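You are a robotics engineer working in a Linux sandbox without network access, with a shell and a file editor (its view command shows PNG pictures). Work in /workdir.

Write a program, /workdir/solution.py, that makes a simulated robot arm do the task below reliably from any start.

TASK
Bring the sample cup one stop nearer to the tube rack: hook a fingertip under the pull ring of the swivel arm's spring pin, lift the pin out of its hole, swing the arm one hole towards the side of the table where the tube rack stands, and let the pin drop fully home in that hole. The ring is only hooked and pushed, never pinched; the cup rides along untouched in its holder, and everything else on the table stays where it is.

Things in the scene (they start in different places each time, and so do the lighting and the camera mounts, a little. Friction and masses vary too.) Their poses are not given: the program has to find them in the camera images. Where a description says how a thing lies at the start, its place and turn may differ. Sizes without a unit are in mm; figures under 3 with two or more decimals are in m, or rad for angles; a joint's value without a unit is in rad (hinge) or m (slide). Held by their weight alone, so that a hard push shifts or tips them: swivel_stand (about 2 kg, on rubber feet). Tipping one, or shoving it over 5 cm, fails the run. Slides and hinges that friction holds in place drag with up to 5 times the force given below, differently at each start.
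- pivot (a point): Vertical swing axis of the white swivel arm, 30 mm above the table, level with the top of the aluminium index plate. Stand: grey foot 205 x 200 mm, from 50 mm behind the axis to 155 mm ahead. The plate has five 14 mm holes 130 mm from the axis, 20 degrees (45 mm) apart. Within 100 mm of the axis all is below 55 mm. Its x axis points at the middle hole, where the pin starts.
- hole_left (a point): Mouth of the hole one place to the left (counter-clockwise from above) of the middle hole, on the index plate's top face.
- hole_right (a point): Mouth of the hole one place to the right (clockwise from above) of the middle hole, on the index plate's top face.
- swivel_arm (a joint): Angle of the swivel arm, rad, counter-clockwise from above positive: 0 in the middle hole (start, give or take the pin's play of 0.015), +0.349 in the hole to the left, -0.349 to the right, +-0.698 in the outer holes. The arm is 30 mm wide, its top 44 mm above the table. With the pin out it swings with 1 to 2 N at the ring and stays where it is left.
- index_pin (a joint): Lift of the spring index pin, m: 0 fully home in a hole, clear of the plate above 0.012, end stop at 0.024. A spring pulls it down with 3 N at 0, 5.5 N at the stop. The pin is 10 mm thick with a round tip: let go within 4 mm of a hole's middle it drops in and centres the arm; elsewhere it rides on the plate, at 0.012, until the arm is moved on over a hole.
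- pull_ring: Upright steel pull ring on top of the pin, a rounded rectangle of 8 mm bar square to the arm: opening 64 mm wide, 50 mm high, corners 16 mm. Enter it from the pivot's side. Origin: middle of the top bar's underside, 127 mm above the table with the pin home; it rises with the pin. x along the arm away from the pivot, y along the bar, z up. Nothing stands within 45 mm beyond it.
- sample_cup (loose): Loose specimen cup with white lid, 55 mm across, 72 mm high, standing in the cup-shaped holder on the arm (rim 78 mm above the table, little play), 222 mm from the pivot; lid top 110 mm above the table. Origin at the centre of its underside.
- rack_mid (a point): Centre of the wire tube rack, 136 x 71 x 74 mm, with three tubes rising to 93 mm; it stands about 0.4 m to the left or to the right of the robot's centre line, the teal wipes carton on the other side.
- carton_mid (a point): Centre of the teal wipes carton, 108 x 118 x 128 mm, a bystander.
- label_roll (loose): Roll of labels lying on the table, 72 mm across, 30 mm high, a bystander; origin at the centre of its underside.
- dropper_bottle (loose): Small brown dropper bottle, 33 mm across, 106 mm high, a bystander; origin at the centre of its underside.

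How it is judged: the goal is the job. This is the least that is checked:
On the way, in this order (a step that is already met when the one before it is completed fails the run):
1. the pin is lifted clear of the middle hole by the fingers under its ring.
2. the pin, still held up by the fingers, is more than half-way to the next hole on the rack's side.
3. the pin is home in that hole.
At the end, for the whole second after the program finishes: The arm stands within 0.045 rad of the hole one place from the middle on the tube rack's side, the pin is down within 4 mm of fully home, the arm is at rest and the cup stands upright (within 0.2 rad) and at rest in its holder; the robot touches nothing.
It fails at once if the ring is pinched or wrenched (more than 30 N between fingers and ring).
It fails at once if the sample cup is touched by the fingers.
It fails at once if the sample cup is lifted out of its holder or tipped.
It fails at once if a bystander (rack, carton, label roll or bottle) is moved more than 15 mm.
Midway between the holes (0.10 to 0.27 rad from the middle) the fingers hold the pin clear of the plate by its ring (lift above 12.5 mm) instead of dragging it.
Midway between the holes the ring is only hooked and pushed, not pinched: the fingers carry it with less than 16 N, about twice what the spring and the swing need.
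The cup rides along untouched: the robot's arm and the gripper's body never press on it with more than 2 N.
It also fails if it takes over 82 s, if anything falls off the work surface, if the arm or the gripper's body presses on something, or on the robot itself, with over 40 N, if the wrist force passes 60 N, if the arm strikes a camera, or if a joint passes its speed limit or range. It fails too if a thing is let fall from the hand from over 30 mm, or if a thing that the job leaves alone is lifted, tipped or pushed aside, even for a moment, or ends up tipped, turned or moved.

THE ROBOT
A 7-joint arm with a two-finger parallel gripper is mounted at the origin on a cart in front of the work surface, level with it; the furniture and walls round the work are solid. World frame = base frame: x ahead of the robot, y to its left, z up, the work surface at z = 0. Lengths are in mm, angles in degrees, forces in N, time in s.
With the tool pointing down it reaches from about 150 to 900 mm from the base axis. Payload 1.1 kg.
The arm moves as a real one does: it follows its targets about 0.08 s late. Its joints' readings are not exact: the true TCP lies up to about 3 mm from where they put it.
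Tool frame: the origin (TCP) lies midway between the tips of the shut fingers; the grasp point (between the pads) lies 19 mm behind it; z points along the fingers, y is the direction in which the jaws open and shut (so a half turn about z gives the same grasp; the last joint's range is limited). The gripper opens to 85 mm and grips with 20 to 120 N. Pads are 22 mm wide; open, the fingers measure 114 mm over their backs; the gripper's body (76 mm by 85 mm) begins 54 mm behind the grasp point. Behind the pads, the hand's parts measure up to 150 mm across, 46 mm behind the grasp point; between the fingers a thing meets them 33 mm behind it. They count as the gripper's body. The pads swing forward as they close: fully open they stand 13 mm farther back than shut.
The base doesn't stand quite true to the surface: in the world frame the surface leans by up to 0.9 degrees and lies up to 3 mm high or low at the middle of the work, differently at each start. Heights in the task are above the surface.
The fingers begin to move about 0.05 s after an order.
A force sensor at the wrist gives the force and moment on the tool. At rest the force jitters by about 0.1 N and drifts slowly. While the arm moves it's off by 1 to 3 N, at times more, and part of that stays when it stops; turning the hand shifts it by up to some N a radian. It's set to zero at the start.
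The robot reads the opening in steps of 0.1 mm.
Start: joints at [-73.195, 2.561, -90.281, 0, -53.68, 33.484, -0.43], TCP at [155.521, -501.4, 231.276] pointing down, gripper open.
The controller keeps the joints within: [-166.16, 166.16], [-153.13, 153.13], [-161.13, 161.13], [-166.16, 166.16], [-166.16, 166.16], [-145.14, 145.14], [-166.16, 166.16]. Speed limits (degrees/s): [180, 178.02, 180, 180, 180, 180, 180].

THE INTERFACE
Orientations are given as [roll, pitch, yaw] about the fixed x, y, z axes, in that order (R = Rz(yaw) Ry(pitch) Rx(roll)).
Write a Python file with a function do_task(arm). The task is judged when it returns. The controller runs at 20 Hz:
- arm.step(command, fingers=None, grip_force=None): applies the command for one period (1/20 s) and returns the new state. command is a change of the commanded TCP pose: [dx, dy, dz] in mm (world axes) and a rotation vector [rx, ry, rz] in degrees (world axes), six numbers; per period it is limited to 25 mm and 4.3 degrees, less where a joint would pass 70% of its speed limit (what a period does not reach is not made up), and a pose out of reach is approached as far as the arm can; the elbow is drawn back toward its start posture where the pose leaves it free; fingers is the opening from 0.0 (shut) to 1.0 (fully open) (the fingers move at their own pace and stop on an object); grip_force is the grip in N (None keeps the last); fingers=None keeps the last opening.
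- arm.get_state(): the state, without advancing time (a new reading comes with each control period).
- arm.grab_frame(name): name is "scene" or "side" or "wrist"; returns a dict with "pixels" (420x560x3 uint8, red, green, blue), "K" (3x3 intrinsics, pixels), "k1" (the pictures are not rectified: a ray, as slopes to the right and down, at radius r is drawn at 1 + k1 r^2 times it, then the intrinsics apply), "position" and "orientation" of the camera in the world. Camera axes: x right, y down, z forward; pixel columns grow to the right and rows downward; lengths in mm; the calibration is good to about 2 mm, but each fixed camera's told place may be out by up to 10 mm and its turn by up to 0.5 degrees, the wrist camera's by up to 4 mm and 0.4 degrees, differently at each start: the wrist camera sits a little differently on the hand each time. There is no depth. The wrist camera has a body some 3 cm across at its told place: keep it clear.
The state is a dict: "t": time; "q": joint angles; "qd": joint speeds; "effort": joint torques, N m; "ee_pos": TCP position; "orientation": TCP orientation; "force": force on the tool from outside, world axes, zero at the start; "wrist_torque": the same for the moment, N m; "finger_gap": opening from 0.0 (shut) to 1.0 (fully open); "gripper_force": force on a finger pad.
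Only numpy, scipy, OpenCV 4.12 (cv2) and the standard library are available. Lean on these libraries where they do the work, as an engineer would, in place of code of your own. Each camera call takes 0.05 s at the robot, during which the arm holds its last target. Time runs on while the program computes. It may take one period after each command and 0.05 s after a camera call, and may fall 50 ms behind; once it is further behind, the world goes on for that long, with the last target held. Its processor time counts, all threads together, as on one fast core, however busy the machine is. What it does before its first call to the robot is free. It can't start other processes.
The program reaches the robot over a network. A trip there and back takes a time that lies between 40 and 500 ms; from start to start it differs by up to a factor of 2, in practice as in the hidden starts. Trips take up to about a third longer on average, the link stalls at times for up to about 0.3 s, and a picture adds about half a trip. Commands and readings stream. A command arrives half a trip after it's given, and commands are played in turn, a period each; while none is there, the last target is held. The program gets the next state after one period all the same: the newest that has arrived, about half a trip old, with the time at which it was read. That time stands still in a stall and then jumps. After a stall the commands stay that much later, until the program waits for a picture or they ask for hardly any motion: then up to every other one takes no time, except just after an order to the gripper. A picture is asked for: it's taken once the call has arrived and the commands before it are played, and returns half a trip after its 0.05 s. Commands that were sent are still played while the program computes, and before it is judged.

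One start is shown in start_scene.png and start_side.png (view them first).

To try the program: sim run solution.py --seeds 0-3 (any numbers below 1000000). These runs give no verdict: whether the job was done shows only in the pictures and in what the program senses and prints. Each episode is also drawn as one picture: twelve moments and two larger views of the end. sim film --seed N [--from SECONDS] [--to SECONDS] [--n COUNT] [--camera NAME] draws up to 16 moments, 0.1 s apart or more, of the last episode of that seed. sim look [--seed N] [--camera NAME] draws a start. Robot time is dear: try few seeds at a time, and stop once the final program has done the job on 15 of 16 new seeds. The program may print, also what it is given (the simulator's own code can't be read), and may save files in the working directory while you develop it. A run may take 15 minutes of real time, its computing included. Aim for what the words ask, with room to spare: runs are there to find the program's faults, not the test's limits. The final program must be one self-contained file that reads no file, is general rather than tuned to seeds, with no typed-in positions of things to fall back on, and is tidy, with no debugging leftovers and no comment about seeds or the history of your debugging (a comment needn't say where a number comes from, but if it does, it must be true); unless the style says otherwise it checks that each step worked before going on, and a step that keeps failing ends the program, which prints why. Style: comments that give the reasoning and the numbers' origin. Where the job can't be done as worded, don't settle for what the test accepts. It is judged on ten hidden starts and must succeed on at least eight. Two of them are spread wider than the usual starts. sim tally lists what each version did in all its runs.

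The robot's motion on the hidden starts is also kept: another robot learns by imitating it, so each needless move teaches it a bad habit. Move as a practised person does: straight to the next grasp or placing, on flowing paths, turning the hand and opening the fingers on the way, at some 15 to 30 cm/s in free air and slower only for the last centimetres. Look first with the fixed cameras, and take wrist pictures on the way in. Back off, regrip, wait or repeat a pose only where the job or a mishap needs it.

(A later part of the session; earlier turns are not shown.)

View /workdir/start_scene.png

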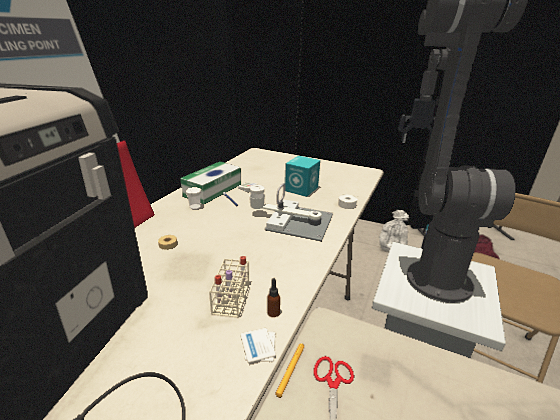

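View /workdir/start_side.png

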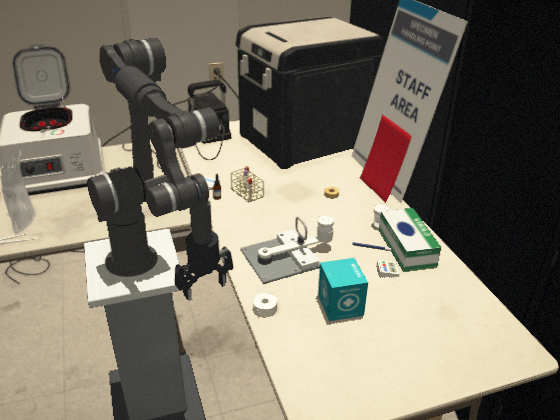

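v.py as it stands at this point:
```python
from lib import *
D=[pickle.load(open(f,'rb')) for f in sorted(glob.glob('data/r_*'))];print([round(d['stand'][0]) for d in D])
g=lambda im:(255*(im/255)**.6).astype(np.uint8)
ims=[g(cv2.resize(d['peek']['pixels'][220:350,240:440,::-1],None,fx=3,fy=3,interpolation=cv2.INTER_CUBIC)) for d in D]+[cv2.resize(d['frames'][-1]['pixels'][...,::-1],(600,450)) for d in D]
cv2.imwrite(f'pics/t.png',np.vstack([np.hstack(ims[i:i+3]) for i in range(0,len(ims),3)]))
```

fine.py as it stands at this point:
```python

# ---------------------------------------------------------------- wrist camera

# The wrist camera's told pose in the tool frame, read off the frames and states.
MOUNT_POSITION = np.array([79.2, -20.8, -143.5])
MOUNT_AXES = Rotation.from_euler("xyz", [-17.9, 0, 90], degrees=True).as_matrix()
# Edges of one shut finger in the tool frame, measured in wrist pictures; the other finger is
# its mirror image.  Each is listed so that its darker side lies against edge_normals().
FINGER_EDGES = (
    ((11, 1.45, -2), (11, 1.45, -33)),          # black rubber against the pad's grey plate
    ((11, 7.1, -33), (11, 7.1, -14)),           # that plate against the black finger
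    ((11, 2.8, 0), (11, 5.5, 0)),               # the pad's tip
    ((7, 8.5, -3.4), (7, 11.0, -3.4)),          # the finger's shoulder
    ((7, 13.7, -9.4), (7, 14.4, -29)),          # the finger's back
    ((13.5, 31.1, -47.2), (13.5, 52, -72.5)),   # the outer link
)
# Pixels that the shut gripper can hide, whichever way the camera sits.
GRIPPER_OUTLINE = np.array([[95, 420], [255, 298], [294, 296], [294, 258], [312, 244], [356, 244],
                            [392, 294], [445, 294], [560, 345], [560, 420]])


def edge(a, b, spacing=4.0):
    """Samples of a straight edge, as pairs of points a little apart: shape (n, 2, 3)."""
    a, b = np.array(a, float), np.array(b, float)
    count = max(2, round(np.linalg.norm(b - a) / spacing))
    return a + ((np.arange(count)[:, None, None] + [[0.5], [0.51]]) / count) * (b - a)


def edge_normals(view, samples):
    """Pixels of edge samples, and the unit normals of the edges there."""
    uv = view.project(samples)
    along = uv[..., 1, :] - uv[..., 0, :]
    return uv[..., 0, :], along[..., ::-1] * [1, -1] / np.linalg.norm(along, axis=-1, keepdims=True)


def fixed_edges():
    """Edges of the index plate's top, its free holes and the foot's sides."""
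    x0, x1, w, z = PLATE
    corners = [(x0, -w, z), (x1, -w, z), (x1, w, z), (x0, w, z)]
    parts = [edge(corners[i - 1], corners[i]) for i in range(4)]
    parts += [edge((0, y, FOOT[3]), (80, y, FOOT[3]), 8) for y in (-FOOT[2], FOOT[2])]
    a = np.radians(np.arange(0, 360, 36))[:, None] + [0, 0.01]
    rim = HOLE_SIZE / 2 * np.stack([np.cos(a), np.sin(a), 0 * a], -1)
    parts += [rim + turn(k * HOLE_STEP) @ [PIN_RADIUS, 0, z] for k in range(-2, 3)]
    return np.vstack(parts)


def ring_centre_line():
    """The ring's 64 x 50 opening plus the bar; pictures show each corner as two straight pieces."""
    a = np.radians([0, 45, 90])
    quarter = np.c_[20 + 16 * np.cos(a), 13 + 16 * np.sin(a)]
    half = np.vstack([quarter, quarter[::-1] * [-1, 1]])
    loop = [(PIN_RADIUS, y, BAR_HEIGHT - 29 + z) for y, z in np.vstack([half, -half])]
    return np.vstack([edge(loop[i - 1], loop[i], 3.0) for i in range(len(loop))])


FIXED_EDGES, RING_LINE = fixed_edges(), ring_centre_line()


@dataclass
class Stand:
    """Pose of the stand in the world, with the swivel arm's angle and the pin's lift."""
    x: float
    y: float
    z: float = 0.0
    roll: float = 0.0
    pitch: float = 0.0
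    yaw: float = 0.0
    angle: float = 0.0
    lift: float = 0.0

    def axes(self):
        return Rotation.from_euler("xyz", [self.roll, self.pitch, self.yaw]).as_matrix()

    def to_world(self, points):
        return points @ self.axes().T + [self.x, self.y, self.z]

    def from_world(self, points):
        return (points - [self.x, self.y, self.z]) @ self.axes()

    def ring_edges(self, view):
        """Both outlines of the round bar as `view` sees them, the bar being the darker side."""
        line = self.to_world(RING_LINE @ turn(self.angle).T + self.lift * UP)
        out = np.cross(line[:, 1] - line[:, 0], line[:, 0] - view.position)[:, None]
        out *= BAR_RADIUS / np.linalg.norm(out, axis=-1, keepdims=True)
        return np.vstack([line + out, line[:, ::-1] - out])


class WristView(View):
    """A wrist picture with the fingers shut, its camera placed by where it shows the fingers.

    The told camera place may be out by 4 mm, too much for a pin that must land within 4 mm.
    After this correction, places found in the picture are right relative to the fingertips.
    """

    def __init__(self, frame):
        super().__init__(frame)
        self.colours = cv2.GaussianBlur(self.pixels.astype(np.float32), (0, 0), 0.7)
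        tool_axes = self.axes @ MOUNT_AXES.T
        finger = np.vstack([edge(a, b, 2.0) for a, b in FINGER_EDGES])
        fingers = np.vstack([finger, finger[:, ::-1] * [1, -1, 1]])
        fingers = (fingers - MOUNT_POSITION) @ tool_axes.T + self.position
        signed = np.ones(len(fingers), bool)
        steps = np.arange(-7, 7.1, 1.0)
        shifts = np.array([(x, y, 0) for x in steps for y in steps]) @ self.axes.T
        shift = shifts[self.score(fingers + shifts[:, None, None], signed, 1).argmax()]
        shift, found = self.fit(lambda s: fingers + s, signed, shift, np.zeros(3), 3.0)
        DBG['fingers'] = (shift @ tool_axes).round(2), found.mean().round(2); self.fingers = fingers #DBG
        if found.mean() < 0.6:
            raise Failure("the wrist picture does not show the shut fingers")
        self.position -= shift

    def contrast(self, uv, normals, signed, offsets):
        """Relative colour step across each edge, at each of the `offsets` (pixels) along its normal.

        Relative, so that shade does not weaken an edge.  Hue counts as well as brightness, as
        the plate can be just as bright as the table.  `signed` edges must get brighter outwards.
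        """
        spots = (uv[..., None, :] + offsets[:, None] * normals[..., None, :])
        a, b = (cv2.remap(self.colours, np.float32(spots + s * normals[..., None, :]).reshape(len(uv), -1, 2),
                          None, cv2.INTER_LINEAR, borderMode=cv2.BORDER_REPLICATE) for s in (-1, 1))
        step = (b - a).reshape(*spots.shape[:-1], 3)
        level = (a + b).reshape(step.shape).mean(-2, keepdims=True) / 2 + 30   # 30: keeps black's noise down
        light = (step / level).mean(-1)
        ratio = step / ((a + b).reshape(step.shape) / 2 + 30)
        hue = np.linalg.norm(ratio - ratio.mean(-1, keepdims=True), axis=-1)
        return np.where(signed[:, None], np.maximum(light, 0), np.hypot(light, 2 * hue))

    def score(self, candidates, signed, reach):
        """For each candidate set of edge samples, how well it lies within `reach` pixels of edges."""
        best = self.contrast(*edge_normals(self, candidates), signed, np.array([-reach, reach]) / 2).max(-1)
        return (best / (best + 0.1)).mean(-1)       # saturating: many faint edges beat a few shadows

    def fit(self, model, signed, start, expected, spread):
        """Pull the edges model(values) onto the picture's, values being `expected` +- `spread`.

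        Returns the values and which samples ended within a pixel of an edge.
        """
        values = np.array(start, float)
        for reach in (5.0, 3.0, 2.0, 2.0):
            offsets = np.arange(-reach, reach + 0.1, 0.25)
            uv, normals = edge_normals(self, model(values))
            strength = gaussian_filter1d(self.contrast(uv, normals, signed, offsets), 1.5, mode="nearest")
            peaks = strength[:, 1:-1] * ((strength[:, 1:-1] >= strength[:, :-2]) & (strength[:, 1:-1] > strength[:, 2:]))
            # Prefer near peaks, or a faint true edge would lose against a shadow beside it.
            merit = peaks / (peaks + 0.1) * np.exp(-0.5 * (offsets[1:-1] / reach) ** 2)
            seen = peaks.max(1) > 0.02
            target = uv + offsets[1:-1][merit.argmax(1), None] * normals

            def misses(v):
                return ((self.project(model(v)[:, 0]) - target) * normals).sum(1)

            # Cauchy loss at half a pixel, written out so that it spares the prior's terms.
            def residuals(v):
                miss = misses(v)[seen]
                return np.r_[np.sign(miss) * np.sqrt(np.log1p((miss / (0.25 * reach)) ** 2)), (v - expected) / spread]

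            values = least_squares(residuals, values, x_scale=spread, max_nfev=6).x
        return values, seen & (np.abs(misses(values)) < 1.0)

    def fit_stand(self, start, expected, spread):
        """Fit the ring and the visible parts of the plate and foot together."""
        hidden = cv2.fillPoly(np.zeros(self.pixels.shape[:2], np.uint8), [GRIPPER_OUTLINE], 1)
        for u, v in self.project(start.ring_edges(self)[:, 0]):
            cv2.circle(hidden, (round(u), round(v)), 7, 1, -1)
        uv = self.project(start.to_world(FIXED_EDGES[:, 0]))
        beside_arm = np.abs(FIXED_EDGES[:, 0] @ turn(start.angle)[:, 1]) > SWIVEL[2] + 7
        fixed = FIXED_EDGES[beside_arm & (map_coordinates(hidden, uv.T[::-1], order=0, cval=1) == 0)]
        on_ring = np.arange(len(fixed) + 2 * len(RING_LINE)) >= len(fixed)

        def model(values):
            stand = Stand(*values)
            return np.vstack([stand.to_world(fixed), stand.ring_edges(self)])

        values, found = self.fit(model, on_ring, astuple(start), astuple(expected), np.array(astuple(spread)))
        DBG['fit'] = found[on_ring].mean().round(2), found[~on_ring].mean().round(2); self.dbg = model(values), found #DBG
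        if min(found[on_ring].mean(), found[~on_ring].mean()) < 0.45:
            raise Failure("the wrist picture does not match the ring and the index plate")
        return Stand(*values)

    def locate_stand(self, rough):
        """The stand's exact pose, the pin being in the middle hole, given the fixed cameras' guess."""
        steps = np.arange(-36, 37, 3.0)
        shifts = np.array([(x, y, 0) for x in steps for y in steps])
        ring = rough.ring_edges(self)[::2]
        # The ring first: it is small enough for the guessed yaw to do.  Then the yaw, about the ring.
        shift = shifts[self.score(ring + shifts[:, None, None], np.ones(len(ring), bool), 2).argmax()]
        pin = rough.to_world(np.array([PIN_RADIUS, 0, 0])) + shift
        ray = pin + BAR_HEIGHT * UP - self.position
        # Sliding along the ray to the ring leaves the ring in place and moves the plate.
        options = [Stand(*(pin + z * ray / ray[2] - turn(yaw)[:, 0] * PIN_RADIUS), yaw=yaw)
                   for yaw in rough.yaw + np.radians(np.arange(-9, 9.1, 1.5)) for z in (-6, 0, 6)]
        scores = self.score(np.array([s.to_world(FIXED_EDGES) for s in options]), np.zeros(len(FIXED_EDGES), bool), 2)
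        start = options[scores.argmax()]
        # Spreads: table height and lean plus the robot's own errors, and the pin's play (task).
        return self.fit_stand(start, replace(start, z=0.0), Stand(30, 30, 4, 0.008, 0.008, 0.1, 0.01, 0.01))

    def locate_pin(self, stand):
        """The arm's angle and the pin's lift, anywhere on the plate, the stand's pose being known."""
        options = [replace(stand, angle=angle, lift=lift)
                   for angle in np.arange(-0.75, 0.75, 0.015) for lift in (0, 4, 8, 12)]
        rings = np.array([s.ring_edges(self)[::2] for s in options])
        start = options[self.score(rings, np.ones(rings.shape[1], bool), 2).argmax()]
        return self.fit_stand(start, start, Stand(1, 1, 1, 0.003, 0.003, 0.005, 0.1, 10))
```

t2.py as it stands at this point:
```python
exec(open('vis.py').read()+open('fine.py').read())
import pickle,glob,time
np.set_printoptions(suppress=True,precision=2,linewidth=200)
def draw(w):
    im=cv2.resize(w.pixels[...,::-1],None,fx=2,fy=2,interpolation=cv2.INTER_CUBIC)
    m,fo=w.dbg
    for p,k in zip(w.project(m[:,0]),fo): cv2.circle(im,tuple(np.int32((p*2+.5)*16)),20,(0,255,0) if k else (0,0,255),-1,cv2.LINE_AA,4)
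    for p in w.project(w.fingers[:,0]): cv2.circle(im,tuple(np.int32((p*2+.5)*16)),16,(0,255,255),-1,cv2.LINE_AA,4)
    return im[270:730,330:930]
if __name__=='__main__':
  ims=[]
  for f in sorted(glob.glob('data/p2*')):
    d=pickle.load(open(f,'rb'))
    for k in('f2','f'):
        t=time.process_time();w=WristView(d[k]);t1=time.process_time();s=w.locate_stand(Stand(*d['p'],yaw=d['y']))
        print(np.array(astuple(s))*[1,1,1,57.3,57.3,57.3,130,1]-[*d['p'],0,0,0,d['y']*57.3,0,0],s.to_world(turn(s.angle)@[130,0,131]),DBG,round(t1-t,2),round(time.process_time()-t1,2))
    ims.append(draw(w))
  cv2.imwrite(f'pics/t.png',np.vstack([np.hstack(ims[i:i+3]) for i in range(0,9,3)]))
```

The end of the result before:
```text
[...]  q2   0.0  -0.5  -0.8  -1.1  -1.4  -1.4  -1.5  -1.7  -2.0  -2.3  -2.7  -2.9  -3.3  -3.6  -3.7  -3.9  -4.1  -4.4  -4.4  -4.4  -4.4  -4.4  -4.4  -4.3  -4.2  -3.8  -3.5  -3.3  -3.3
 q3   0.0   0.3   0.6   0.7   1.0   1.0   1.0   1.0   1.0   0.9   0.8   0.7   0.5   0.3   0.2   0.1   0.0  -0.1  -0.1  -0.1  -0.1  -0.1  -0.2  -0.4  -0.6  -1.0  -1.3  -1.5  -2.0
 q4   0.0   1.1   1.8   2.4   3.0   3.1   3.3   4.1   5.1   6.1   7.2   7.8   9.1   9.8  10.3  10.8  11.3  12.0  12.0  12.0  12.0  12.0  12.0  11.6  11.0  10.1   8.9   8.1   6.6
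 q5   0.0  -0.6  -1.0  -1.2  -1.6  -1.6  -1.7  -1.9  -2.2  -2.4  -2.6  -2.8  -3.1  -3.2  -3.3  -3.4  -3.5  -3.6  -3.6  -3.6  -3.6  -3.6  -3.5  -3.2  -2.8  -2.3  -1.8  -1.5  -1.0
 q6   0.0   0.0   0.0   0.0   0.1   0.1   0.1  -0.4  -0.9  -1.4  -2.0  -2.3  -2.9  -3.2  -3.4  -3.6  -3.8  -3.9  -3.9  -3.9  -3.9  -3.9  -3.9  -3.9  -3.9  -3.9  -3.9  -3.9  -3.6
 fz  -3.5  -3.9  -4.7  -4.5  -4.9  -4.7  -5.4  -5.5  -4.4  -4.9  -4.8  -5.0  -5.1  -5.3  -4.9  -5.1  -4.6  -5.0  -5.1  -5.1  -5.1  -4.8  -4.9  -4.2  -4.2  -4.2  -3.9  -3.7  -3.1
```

```bash
cd /workdir; cat > v.py <<'E'
from t2 import *
D=[pickle.load(open(f,'rb')) for f in sorted(glob.glob('data/r_*'))];print([round(d['stand'][0]) for d in D])
ims=[]
for d in D:
    w=WristView(d['frames'][0]);sh=(w.position-d['frames'][0]['position'])@w.axes;fu=w.project(w.fingers[:,0])
    View.__init__(w,d['peek']);w.position+=w.axes@sh;st=replace(Stand(*d['stand']),angle=d['goal'],lift=20)
    im=(255*(cv2.resize(w.pixels[...,::-1],None,fx=3,fy=3,interpolation=cv2.INTER_CUBIC)/255)**.6).astype(np.uint8)
    for P,c in((fu,(0,255,255)),(w.project(st.ring_edges(w)[:,0]),(0,255,0)),(w.project(st.to_world(FIXED_EDGES[:,0])),(255,0,0))):
        for p in P: cv2.circle(im,tuple(np.int32((p*3+1)*16)),18,c,-1,cv2.LINE_AA,4)
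    ims.append(im[600:1080,720:1320])
cv2.imwrite(f'pics/t.png',np.vstack([np.hstack(ims[i:i+3]) for i in range(0,len(ims)-2,3)]))
E
python3 v.py
```

View /workdir/pics/t.png

```text
[460, 445, 454, 412, 414, 433]
```

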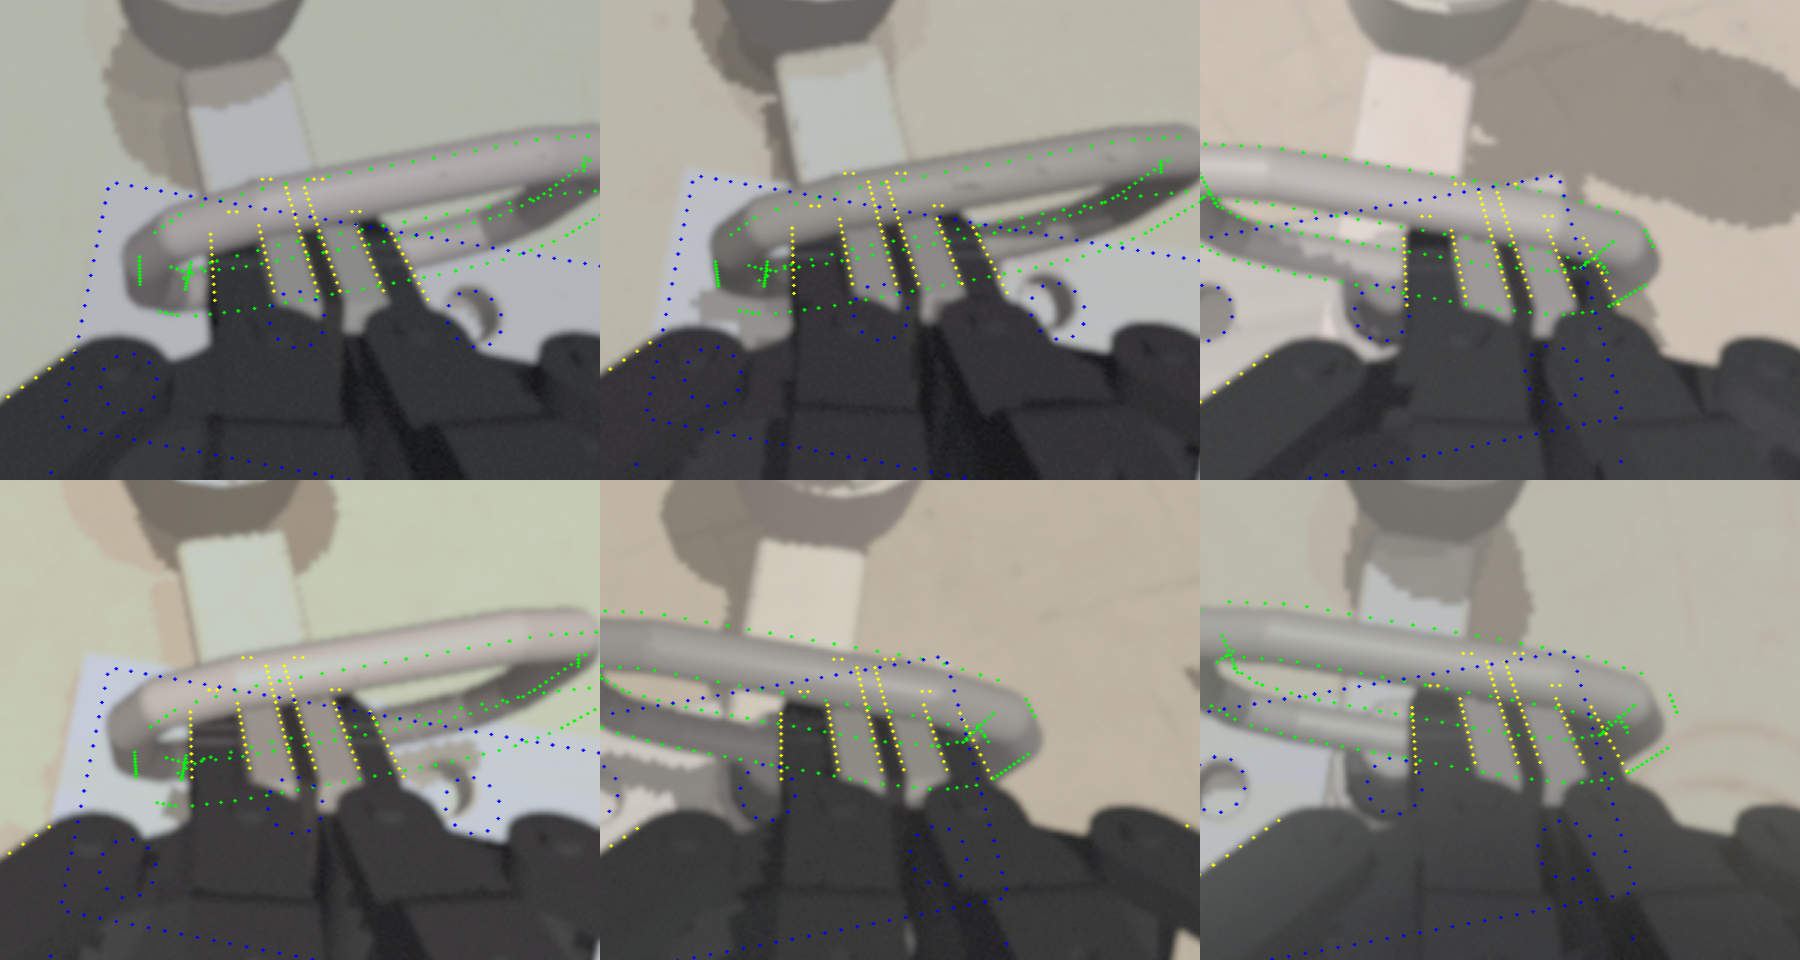

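```bash
cd /workdir; python3 - <<'E'
s=open('fine.py').read()
s=s.replace('''FIXED_EDGES, RING_LINE = fixed_edges(), ring_centre_line()
''','''FIXED_EDGES, RING_LINE = fixed_edges(), ring_centre_line()
SWIVEL_EDGES = np.vstack([edge((90, y, SWIVEL[3] - 1), (184, y, SWIVEL[3] - 1), 2.0)   # under its bevel
                          for y in (-SWIVEL[2], SWIVEL[2])])
''')
a=s.index('    def __init__(self, frame):\n        super');b=s.index('        tool_axes =')
s=s[:a]+'''    def __init__(self, frame, mount_error=None):
        """`mount_error`, in camera axes, is found from the fingers unless an earlier picture gave it."""
        super().__init__(frame)
        self.colours = cv2.GaussianBlur(self.pixels.astype(np.float32), (0, 0), 0.7)
        self.mount_error = self.find_mount_error() if mount_error is None else mount_error
        self.position += self.axes @ self.mount_error

    def find_mount_error(self):
'''+s[b:]
s=s.replace("        self.position -= shift\n","        return -shift @ self.axes\n")
a=s.index('    def fit_stand');b=s.index('    def locate_stand')
s=s[:a]+'''    def visible_edges(self, stand):
        """The fixed edges and the swivel arm's edges that gripper, ring and arm leave in sight."""
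        hidden = cv2.fillPoly(np.zeros(self.pixels.shape[:2], np.uint8), [GRIPPER_OUTLINE], 1)
        for u, v in self.project(stand.ring_edges(self)[:, 0]):
            cv2.circle(hidden, (round(u), round(v)), 7, 1, -1)

        def in_sight(points):
            return map_coordinates(hidden, self.project(stand.to_world(points)).T[::-1], order=0, cval=1) == 0

        fixed, swivel = FIXED_EDGES[:, 0], SWIVEL_EDGES[:, 0]
        beside_arm = np.abs(fixed @ turn(stand.angle)[:, 1]) > SWIVEL[2] + 7
        off_pin = np.abs(swivel[:, 0] - PIN_RADIUS) > 12        # the pin's housing
        return (FIXED_EDGES[beside_arm & in_sight(fixed)],
                SWIVEL_EDGES[off_pin & in_sight(swivel @ turn(stand.angle).T)])

    def fit_stand(self, start, expected, spread):
        """Fit the ring and the visible parts of plate, foot and swivel arm together."""
        fixed, swivel = self.visible_edges(start)
        on_ring = np.arange(len(fixed) + len(swivel) + 2 * len(RING_LINE)) >= len(fixed) + len(swivel)

        def model(values):
            stand = Stand(*values)
            flat = np.vstack([fixed, swivel @ turn(stand.angle).T])
            return np.vstack([stand.to_world(flat), stand.ring_edges(self)])

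        values, found = self.fit(model, on_ring, astuple(start), astuple(expected), np.array(astuple(spread)))
        DBG['fit'] = found[on_ring].mean().round(2), found[~on_ring].mean().round(2); self.dbg = model(values), found #DBG
        # Less is asked of the ring: when hooked, much of it is behind the fingers or behind itself.
        if found[on_ring].mean() < 0.4 or found[~on_ring].mean() < 0.6:
            raise Failure("the wrist picture does not match the ring and the index plate")
        return Stand(*values)

'''+s[b:]
a=s.index('    def locate_pin')
s=s[:a]+'''    def locate_pin(self, stand, angles, lifts):
        """The stand again, seeking the arm's angle and the pin's lift near the values listed."""
        # A stiff hinge drags the stand a few mm over the table, so first find the plate anew.
        fixed, _ = self.visible_edges(replace(stand, angle=np.mean(angles), lift=np.mean(lifts)))
        steps = np.arange(-14, 15, 2.0)
        shifts = np.array([(x, y, 0) for x in steps for y in steps])
        yaws = stand.yaw + np.radians(np.arange(-4.5, 4.6, 1.5))
        scores = np.array([self.score(replace(stand, yaw=yaw).to_world(fixed) + shifts[:, None, None],
                                      np.zeros(len(fixed), bool), 1) for yaw in yaws])
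        k, i = np.unravel_index(scores.argmax(), scores.shape)
        stand = replace(stand, x=stand.x + shifts[i, 0], y=stand.y + shifts[i, 1], yaw=yaws[k])
        options = [replace(stand, angle=angle, lift=lift) for angle in angles for lift in lifts]
        rings = np.array([s.ring_edges(self)[::2] for s in options])
        start = options[self.score(rings, np.ones(rings.shape[1], bool), 2).argmax()]
        return self.fit_stand(start, start, Stand(4, 4, 1.5, 0.015, 0.008, 0.02, 0.1, 10))
'''
open('fine.py','w').write(s)
s=open('t2.py').read().replace("for p in w.project(w.fingers[:,0])","for p in (w.project(w.fingers[:,0]) if hasattr(w,'fingers') else [])");open('t2.py','w').write(s)
E
cat > t4.py <<'E'
from t2 import *
import os,sys
ims=[]
for f in sorted(glob.glob('data/r_*'),key=os.path.getmtime):
    d=pickle.load(open(f,'rb'));w=WristView(d['frames'][0]);st=w.locate_stand(Stand(*d['rough']));g=d['goal'];k=[1,1,1,57.3,57.3,57.3,130*np.sign(g),1]
    print(round(st.x),'first',(np.array(astuple(st))-d['stand'])*k,*DBG['fit'])
    for fr,an,li in((d['frames'][1 if 'peek' in d else -1],g+np.arange(-.45,.46,.015),(0,4,8,12)),(d.get('peek',d['frames'][1]),g+np.arange(-.12,.121,.01),range(12,25,3))):
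        t=time.process_time();v=WristView(fr,w.mount_error)
        try:s=v.locate_pin(st,an,li);print('   ',(np.array(astuple(s))-astuple(replace(st,angle=g)))*k,*DBG['fit'],round(time.process_time()-t,2))
        except Failure:print('fail',DBG['fit'])
    ims.append(draw(v))
ims=ims[-6:]
cv2.imwrite(f'pics/t.png',np.vstack([np.hstack(ims[i:i+3]) for i in range(0,6,3)]))
E
sed -i 's/im\[270:730,330:930\]/im[290:700,420:1020]/' t2.py; python3 t4.py
```

View /workdir/pics/t.png

```text
433 first [-0.02 -0.03  0.03  0.1   0.01  0.02 -0.18  0.  ] 0.84 0.87
    [-0.28 -0.73 -1.22 -0.28 -0.05  0.04 -2.26 -0.01] 0.84 0.89 0.2
    [-0.71 -0.7  -0.9  -0.6   0.11  0.03 -2.06 21.05] 0.62 0.85 0.12
460 first [-0.01 -0.03  0.02  0.03  0.    0.02  0.03  0.  ] 0.85 0.9
    [ 0.8   0.71 -0.38 -0.51 -0.07 -0.08  1.38  0.25] 0.82 0.87 0.16
    [ 1.27  0.32  0.63 -0.16  0.   -0.01  2.35 20.81] 0.63 0.9 0.1
445 first [ 0.06  0.18 -0.05 -0.35  0.02 -0.1  -0.65 -0.  ] 0.82 0.9
    [ 1.73  1.2   0.41  0.11 -0.01  0.31 -8.13 11.12] 0.89 0.86 0.16
    [ 2.31  1.66  0.76  0.35 -0.07  0.4  -1.63 18.73] 0.57 0.98 0.11
412 first [ 0.02 -0.08  0.    0.24  0.    0.04  0.42 -0.  ] 0.82 0.91
    [ 1.29  3.88  0.17 -0.67 -0.17  0.18 -7.46 11.51] 0.81 0.85 0.16
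    [ 2.35  6.38  0.74 -0.34 -0.14  0.39 -1.84 18.94] 0.62 0.83 0.1
414 first [ 0.03  0.03 -0.05 -0.17  0.02 -0.04  0.31 -0.  ] 0.88 0.81
    [-0.65 -1.05 -0.47  0.15  0.03  0.13 -0.64 -0.46] 0.87 0.84 0.19
    [-1.37 -1.26  0.09 -0.21  0.19  0.06  0.24 18.68] 0.61 0.85 0.13
454 first [ 0.02 -0.02 -0.03 -0.1  -0.01 -0.01  0.14 -0.  ] 0.68 0.91
    [-0.01 -0.78  0.3   0.12  0.08  0.04  0.61 -0.12] 0.74 0.91 0.21
    [ 0.01 -0.82 -0.69 -0.09  0.1   0.15  0.76 19.74] 0.59 0.94 0.13
```

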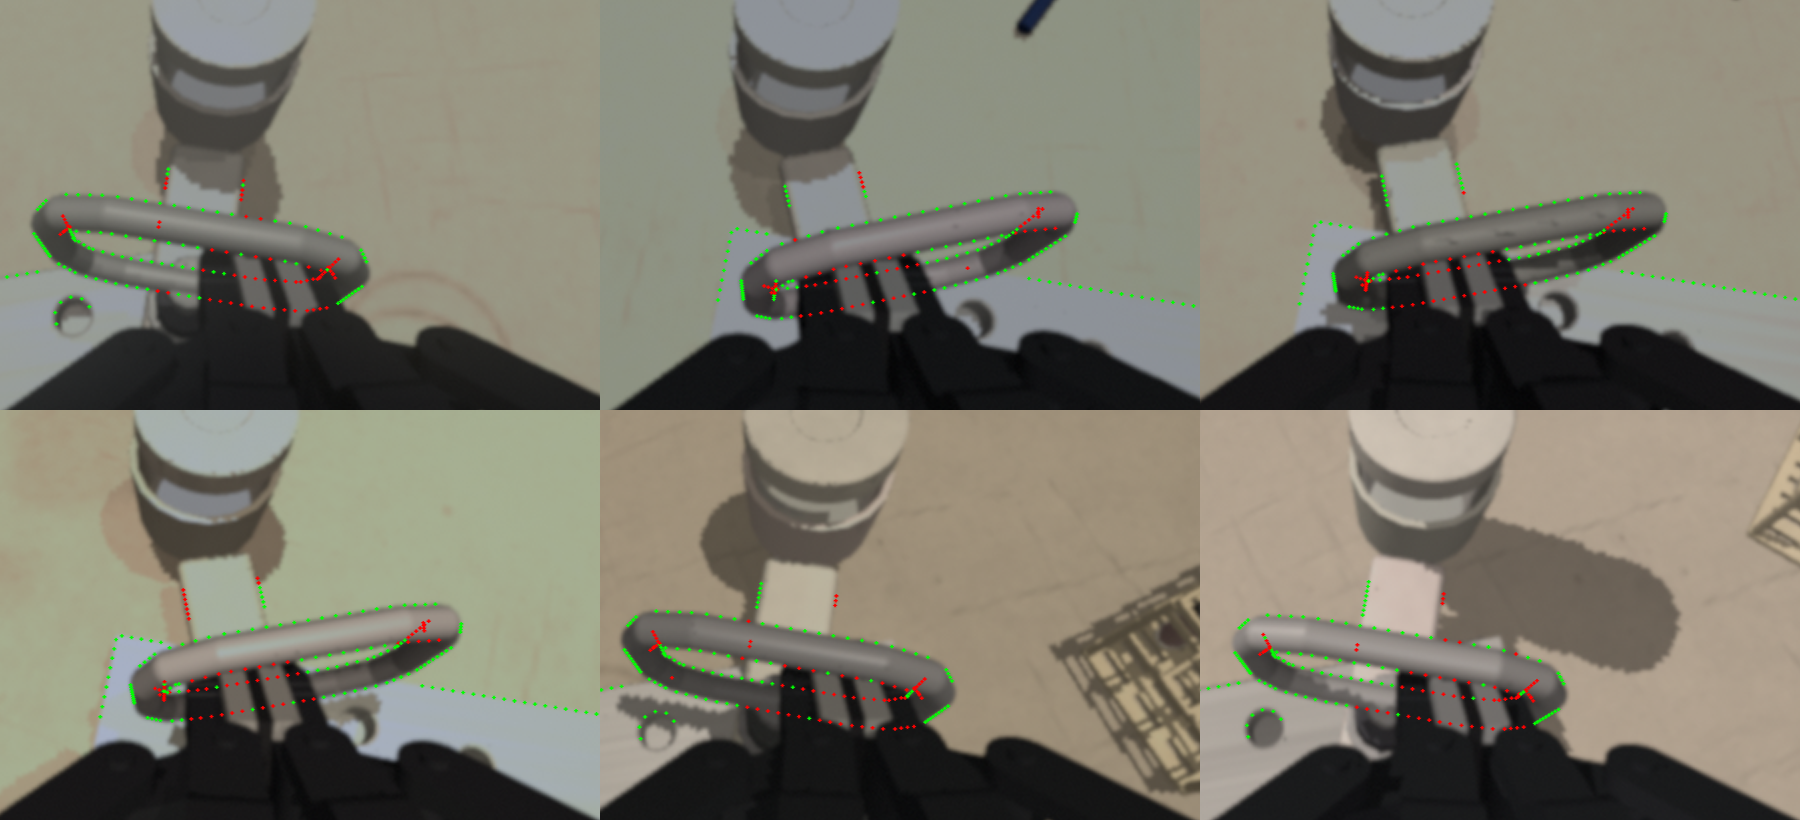

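```bash
cd /workdir; cat > ld.py <<'E'
from t2 import *
import os,sys
for f in sorted(glob.glob('data/r_*'),key=os.path.getmtime):
    d=pickle.load(open(f,'rb'));st=Stand(*d['stand']);g=np.sign(d['goal'])
    if not any(abs(st.x-float(x))<.06 for x in sys.argv[2:]):continue
    P=st.from_world(np.array([l[1] for l in d['log']]));A=np.arctan2(P[:,1],P[:,0]);M=np.c_[np.hypot(P[:,0],P[:,1])-130.65,g*A*130-13,P[:,2]-131]
    S=[l[2] for l in d['log']];a0=np.argmax((M[:,0]>-8)&(M[:,0]<5)&(np.abs(M[:,1])<5)&(M[:,2]<0));F0=np.mean([s['force'] for s in S[a0-3:a0+1]],0);T0=np.mean([s['wrist_torque'] for s in S[a0-3:a0+1]],0)
    a=a0+np.argmax(M[a0:,1]>float(sys.argv[1]));b=a+np.argmax(M[a:,0]<-25);print(st.x)
    for i in range(a,b if b>a else len(S)):
        R=turn(st.yaw+A[i]);print('%.2f'%S[i]['t'],M[i].round(1),((S[i]['force']-F0)@R*[1,g,1]).round(1),((S[i]['wrist_torque']-T0)@R).round(2),round(S[i]['finger_gap'],3),round(S[i]['gripper_force'],1))
E
python3 ld.py 44 445.2 412.2
```

```text
445.18581049661697
8.71 [-0.9 46.3 17.1] [-5.5 -4.9 -5. ] [-0.47  1.39 -0.73] -0.0 4.4
8.77 [-0.9 46.3 17.1] [-5.6 -5.  -5.1] [-0.45  1.39 -0.73] -0.0 4.4
8.82 [-0.9 46.3 17.1] [-5.4 -5.  -5.1] [-0.48  1.39 -0.72] -0.0 4.4
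8.88 [-0.9 46.3 17.1] [-5.5 -4.9 -5. ] [-0.46  1.4  -0.73] -0.0 4.4
8.92 [-0.9 46.3 17.1] [-5.5 -5.  -5. ] [-0.47  1.39 -0.73] -0.0 4.4
8.97 [-0.9 46.3 17.1] [-5.5 -4.9 -5.1] [-0.46  1.38 -0.73] -0.0 4.4
9.02 [-0.9 46.3 17.1] [-5.5 -4.8 -5. ] [-0.45  1.38 -0.73] -0.0 4.4
9.07 [-0.9 46.3 17.1] [-5.5 -4.9 -5. ] [-0.47  1.39 -0.74] -0.0 4.4
9.12 [-0.9 46.3 17.1] [-5.5 -4.9 -5. ] [-0.47  1.39 -0.73] -0.0 4.4
9.18 [-0.8 46.3 17.1] [-5.6 -4.8 -5.1] [-0.46  1.41 -0.72] -0.0 4.5
9.22 [-0.8 46.2 17. ] [-5.7 -4.4 -5. ] [-0.41  1.42 -0.67] -0.0 4.4
9.27 [-0.8 46.2 16.8] [-5.7 -3.8 -5.2] [-0.32  1.39 -0.6 ] -0.0 4.3
9.32 [-0.8 46.1 16.5] [-5.7 -3.5 -4.6] [-0.28  1.38 -0.56] -0.0 4.2
9.37 [-0.9 46.1 15.6] [-5.4 -3.1 -4.4] [-0.25  1.31 -0.5 ] -0.0 4.0
9.41 [-0.9 46.1 14.5] [-5.6 -2.6 -4.3] [-0.24  1.31 -0.49] -0.0 4.0
9.47 [-0.9 46.1 12.6] [-5.6 -2.7 -4.4] [-0.22  1.28 -0.49] -0.0 3.9
9.51 [-0.6 46.1 11.9] [-6.8 -2.  -0.6] [-0.23  1.03 -0.43] -0.0 3.6
9.56 [ 0.1 46.1 11.3] [-10.   -0.6   4.1] [-0.23  0.94 -0.41] -0.0 3.9
9.62 [ 0.6 46.4 10.4] [-11.2  -0.8   6.2] [-0.35  0.8  -0.49] -0.0 4.4
9.67 [ 0.8 46.1  9.4] [-8.7 -0.2  4.7] [-0.2  0.7 -0.3] -0.0 3.7
9.71 [ 1.  45.4  8.6] [-5.7 -0.2  2.4] [-0.12  0.49 -0.19] -0.0 2.3
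9.78 [ 0.7 44.3  7.5] [-1.4 -0.5  0.4] [-0.1   0.14 -0.09] -0.0 0.6
9.82 [ 0.  43.8  6.6] [ 0.8 -0.3 -0.2] [-0.02 -0.02 -0.01] -0.0 0.0
9.87 [-2.3 43.3  5.6] [ 2.   0.5 -0.5] [ 0.02 -0.05  0.02] -0.0 0.0
9.92 [-7.  42.6  6. ] [ 1.1 -0.6 -0.8] [0.01 0.02 0.01] 0.0 0.0
9.96 [-11.6  42.    7.9] [ 0.7 -0.6 -0.2] [-0.    0.02 -0.  ] 0.0 0.0
9.98 [-14.3  41.6   9.8] [ 1.2  0.1 -0.9] [-0.01  0.02  0.  ] 0.0 0.0
412.1947339609105
7.53 [ 0.4 44.6 18.2] [-4.3 -4.7 -3.8] [-0.45  1.24 -0.69] -0.0 3.9
7.59 [ 0.4 46.1 18.2] [-4.4 -4.6 -4. ] [-0.46  1.23 -0.69] -0.0 3.9
7.63 [ 0.5 46.9 18.2] [-4.5 -4.2 -4.7] [-0.44  1.25 -0.72] -0.0 4.0
7.67 [ 0.4 47.5 18.1] [-4.6 -4.1 -4.3] [-0.43  1.26 -0.7 ] -0.0 4.0
8.16 [ 0.1 48.1 18. ] [-3.8 -3.5 -4.4] [-0.3   1.14 -0.56] -0.0 3.5
8.21 [ 0.1 48.1 18. ] [-4.  -3.4 -4.3] [-0.3   1.16 -0.55] -0.0 3.5
8.25 [ 0.1 48.1 18. ] [-3.9 -3.4 -4.4] [-0.3   1.16 -0.54] -0.0 3.5
8.30 [ 0.1 48.1 18. ] [-3.8 -3.4 -4.4] [-0.29  1.16 -0.54] -0.0 3.5
8.36 [ 0.1 48.1 18. ] [-3.9 -3.5 -4.4] [-0.3   1.14 -0.54] -0.0 3.5
8.41 [ 0.2 48.1 18. ] [-4.  -3.4 -4.5] [-0.29  1.17 -0.54] -0.0 3.5
8.46 [ 0.2 48.1 17.9] [-3.9 -3.2 -4.4] [-0.27  1.16 -0.52] -0.0 3.5
8.50 [ 0.2 48.1 17.8] [-4.1 -2.8 -4.4] [-0.25  1.15 -0.48] -0.0 3.5
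8.56 [ 0.2 47.9 17.6] [-4.2 -2.  -4.2] [-0.15  1.17 -0.4 ] -0.0 3.4
8.58 [ 0.2 47.9 17.4] [-4.1 -1.7 -4. ] [-0.09  1.15 -0.33] -0.0 3.3
8.66 [ 0.2 47.8 16.5] [-4.  -0.9 -3.8] [-0.01  1.09 -0.25] -0.0 3.1
8.70 [ 0.2 48.1 15.1] [-3.6 -2.5 -3.7] [-0.18  1.08 -0.44] -0.0 3.3
8.76 [ 0.2 48.5 12.7] [-4.  -3.5 -2.9] [-0.46  0.98 -0.68] -0.0 3.3
8.80 [ 0.7 48.4 11.6] [-6.4 -2.3  3.2] [-0.43  0.55 -0.52] -0.0 2.9
8.85 [ 1.3 48.5 10.5] [-7.1 -1.5  3.7] [-0.33  0.55 -0.45] -0.0 3.1
8.90 [ 1.5 48.4  9.3] [-4.8 -0.8  3.1] [-0.24  0.39 -0.3 ] -0.0 2.4
8.96 [ 1.5 47.9  7.8] [-1.6 -0.7  1.6] [-0.07  0.18 -0.1 ] -0.0 1.0
9.01 [ 1.3 47.   6.5] [ 0.5 -0.   0.4] [-0.01  0.   -0.01] -0.0 0.0
9.03 [ 1.2 46.4  5.8] [ 0.9 -0.2  0.1] [ 0.01 -0.02  0.01] -0.0 0.0
9.11 [-0.5 44.4  3.8] [ 0.9 -0.6  0.8] [-0.01 -0.02  0.  ] 0.0 0.0
9.16 [-3.4 43.6  2.4] [ 0.2 -0.  -0.6] [0.03 0.06 0.02] 0.0 0.0
9.20 [-6.5 42.5  3.1] [ 0.7  0.1 -0.8] [-0.    0.01 -0.01] 0.0 0.0
9.23 [-9.6 41.8  4.6] [ 0.6  0.3 -1. ] [0.02 0.01 0.01] 0.0 0.0
9.31 [-18.   40.5  10.2] [0.8 0.4 0.5] [-0.    0.01  0.  ] 0.0 0.0
9.35 [-22.7  39.6  14.1] [0.9 0.4 0.3] [0.   0.01 0.01] 0.0 0.0
```

```bash
cd /workdir; sim film --seed 7 --from 9.2 --to 10.3 --n 12 --camera wrist | tee /tmp/o; cp $(grep -o '/workdir/pics/[^ ]*png' /tmp/o | tail -1) pics/t.png
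```

View /workdir/pics/t.png

```text
picture: /workdir/pics/part_0_7.png
```

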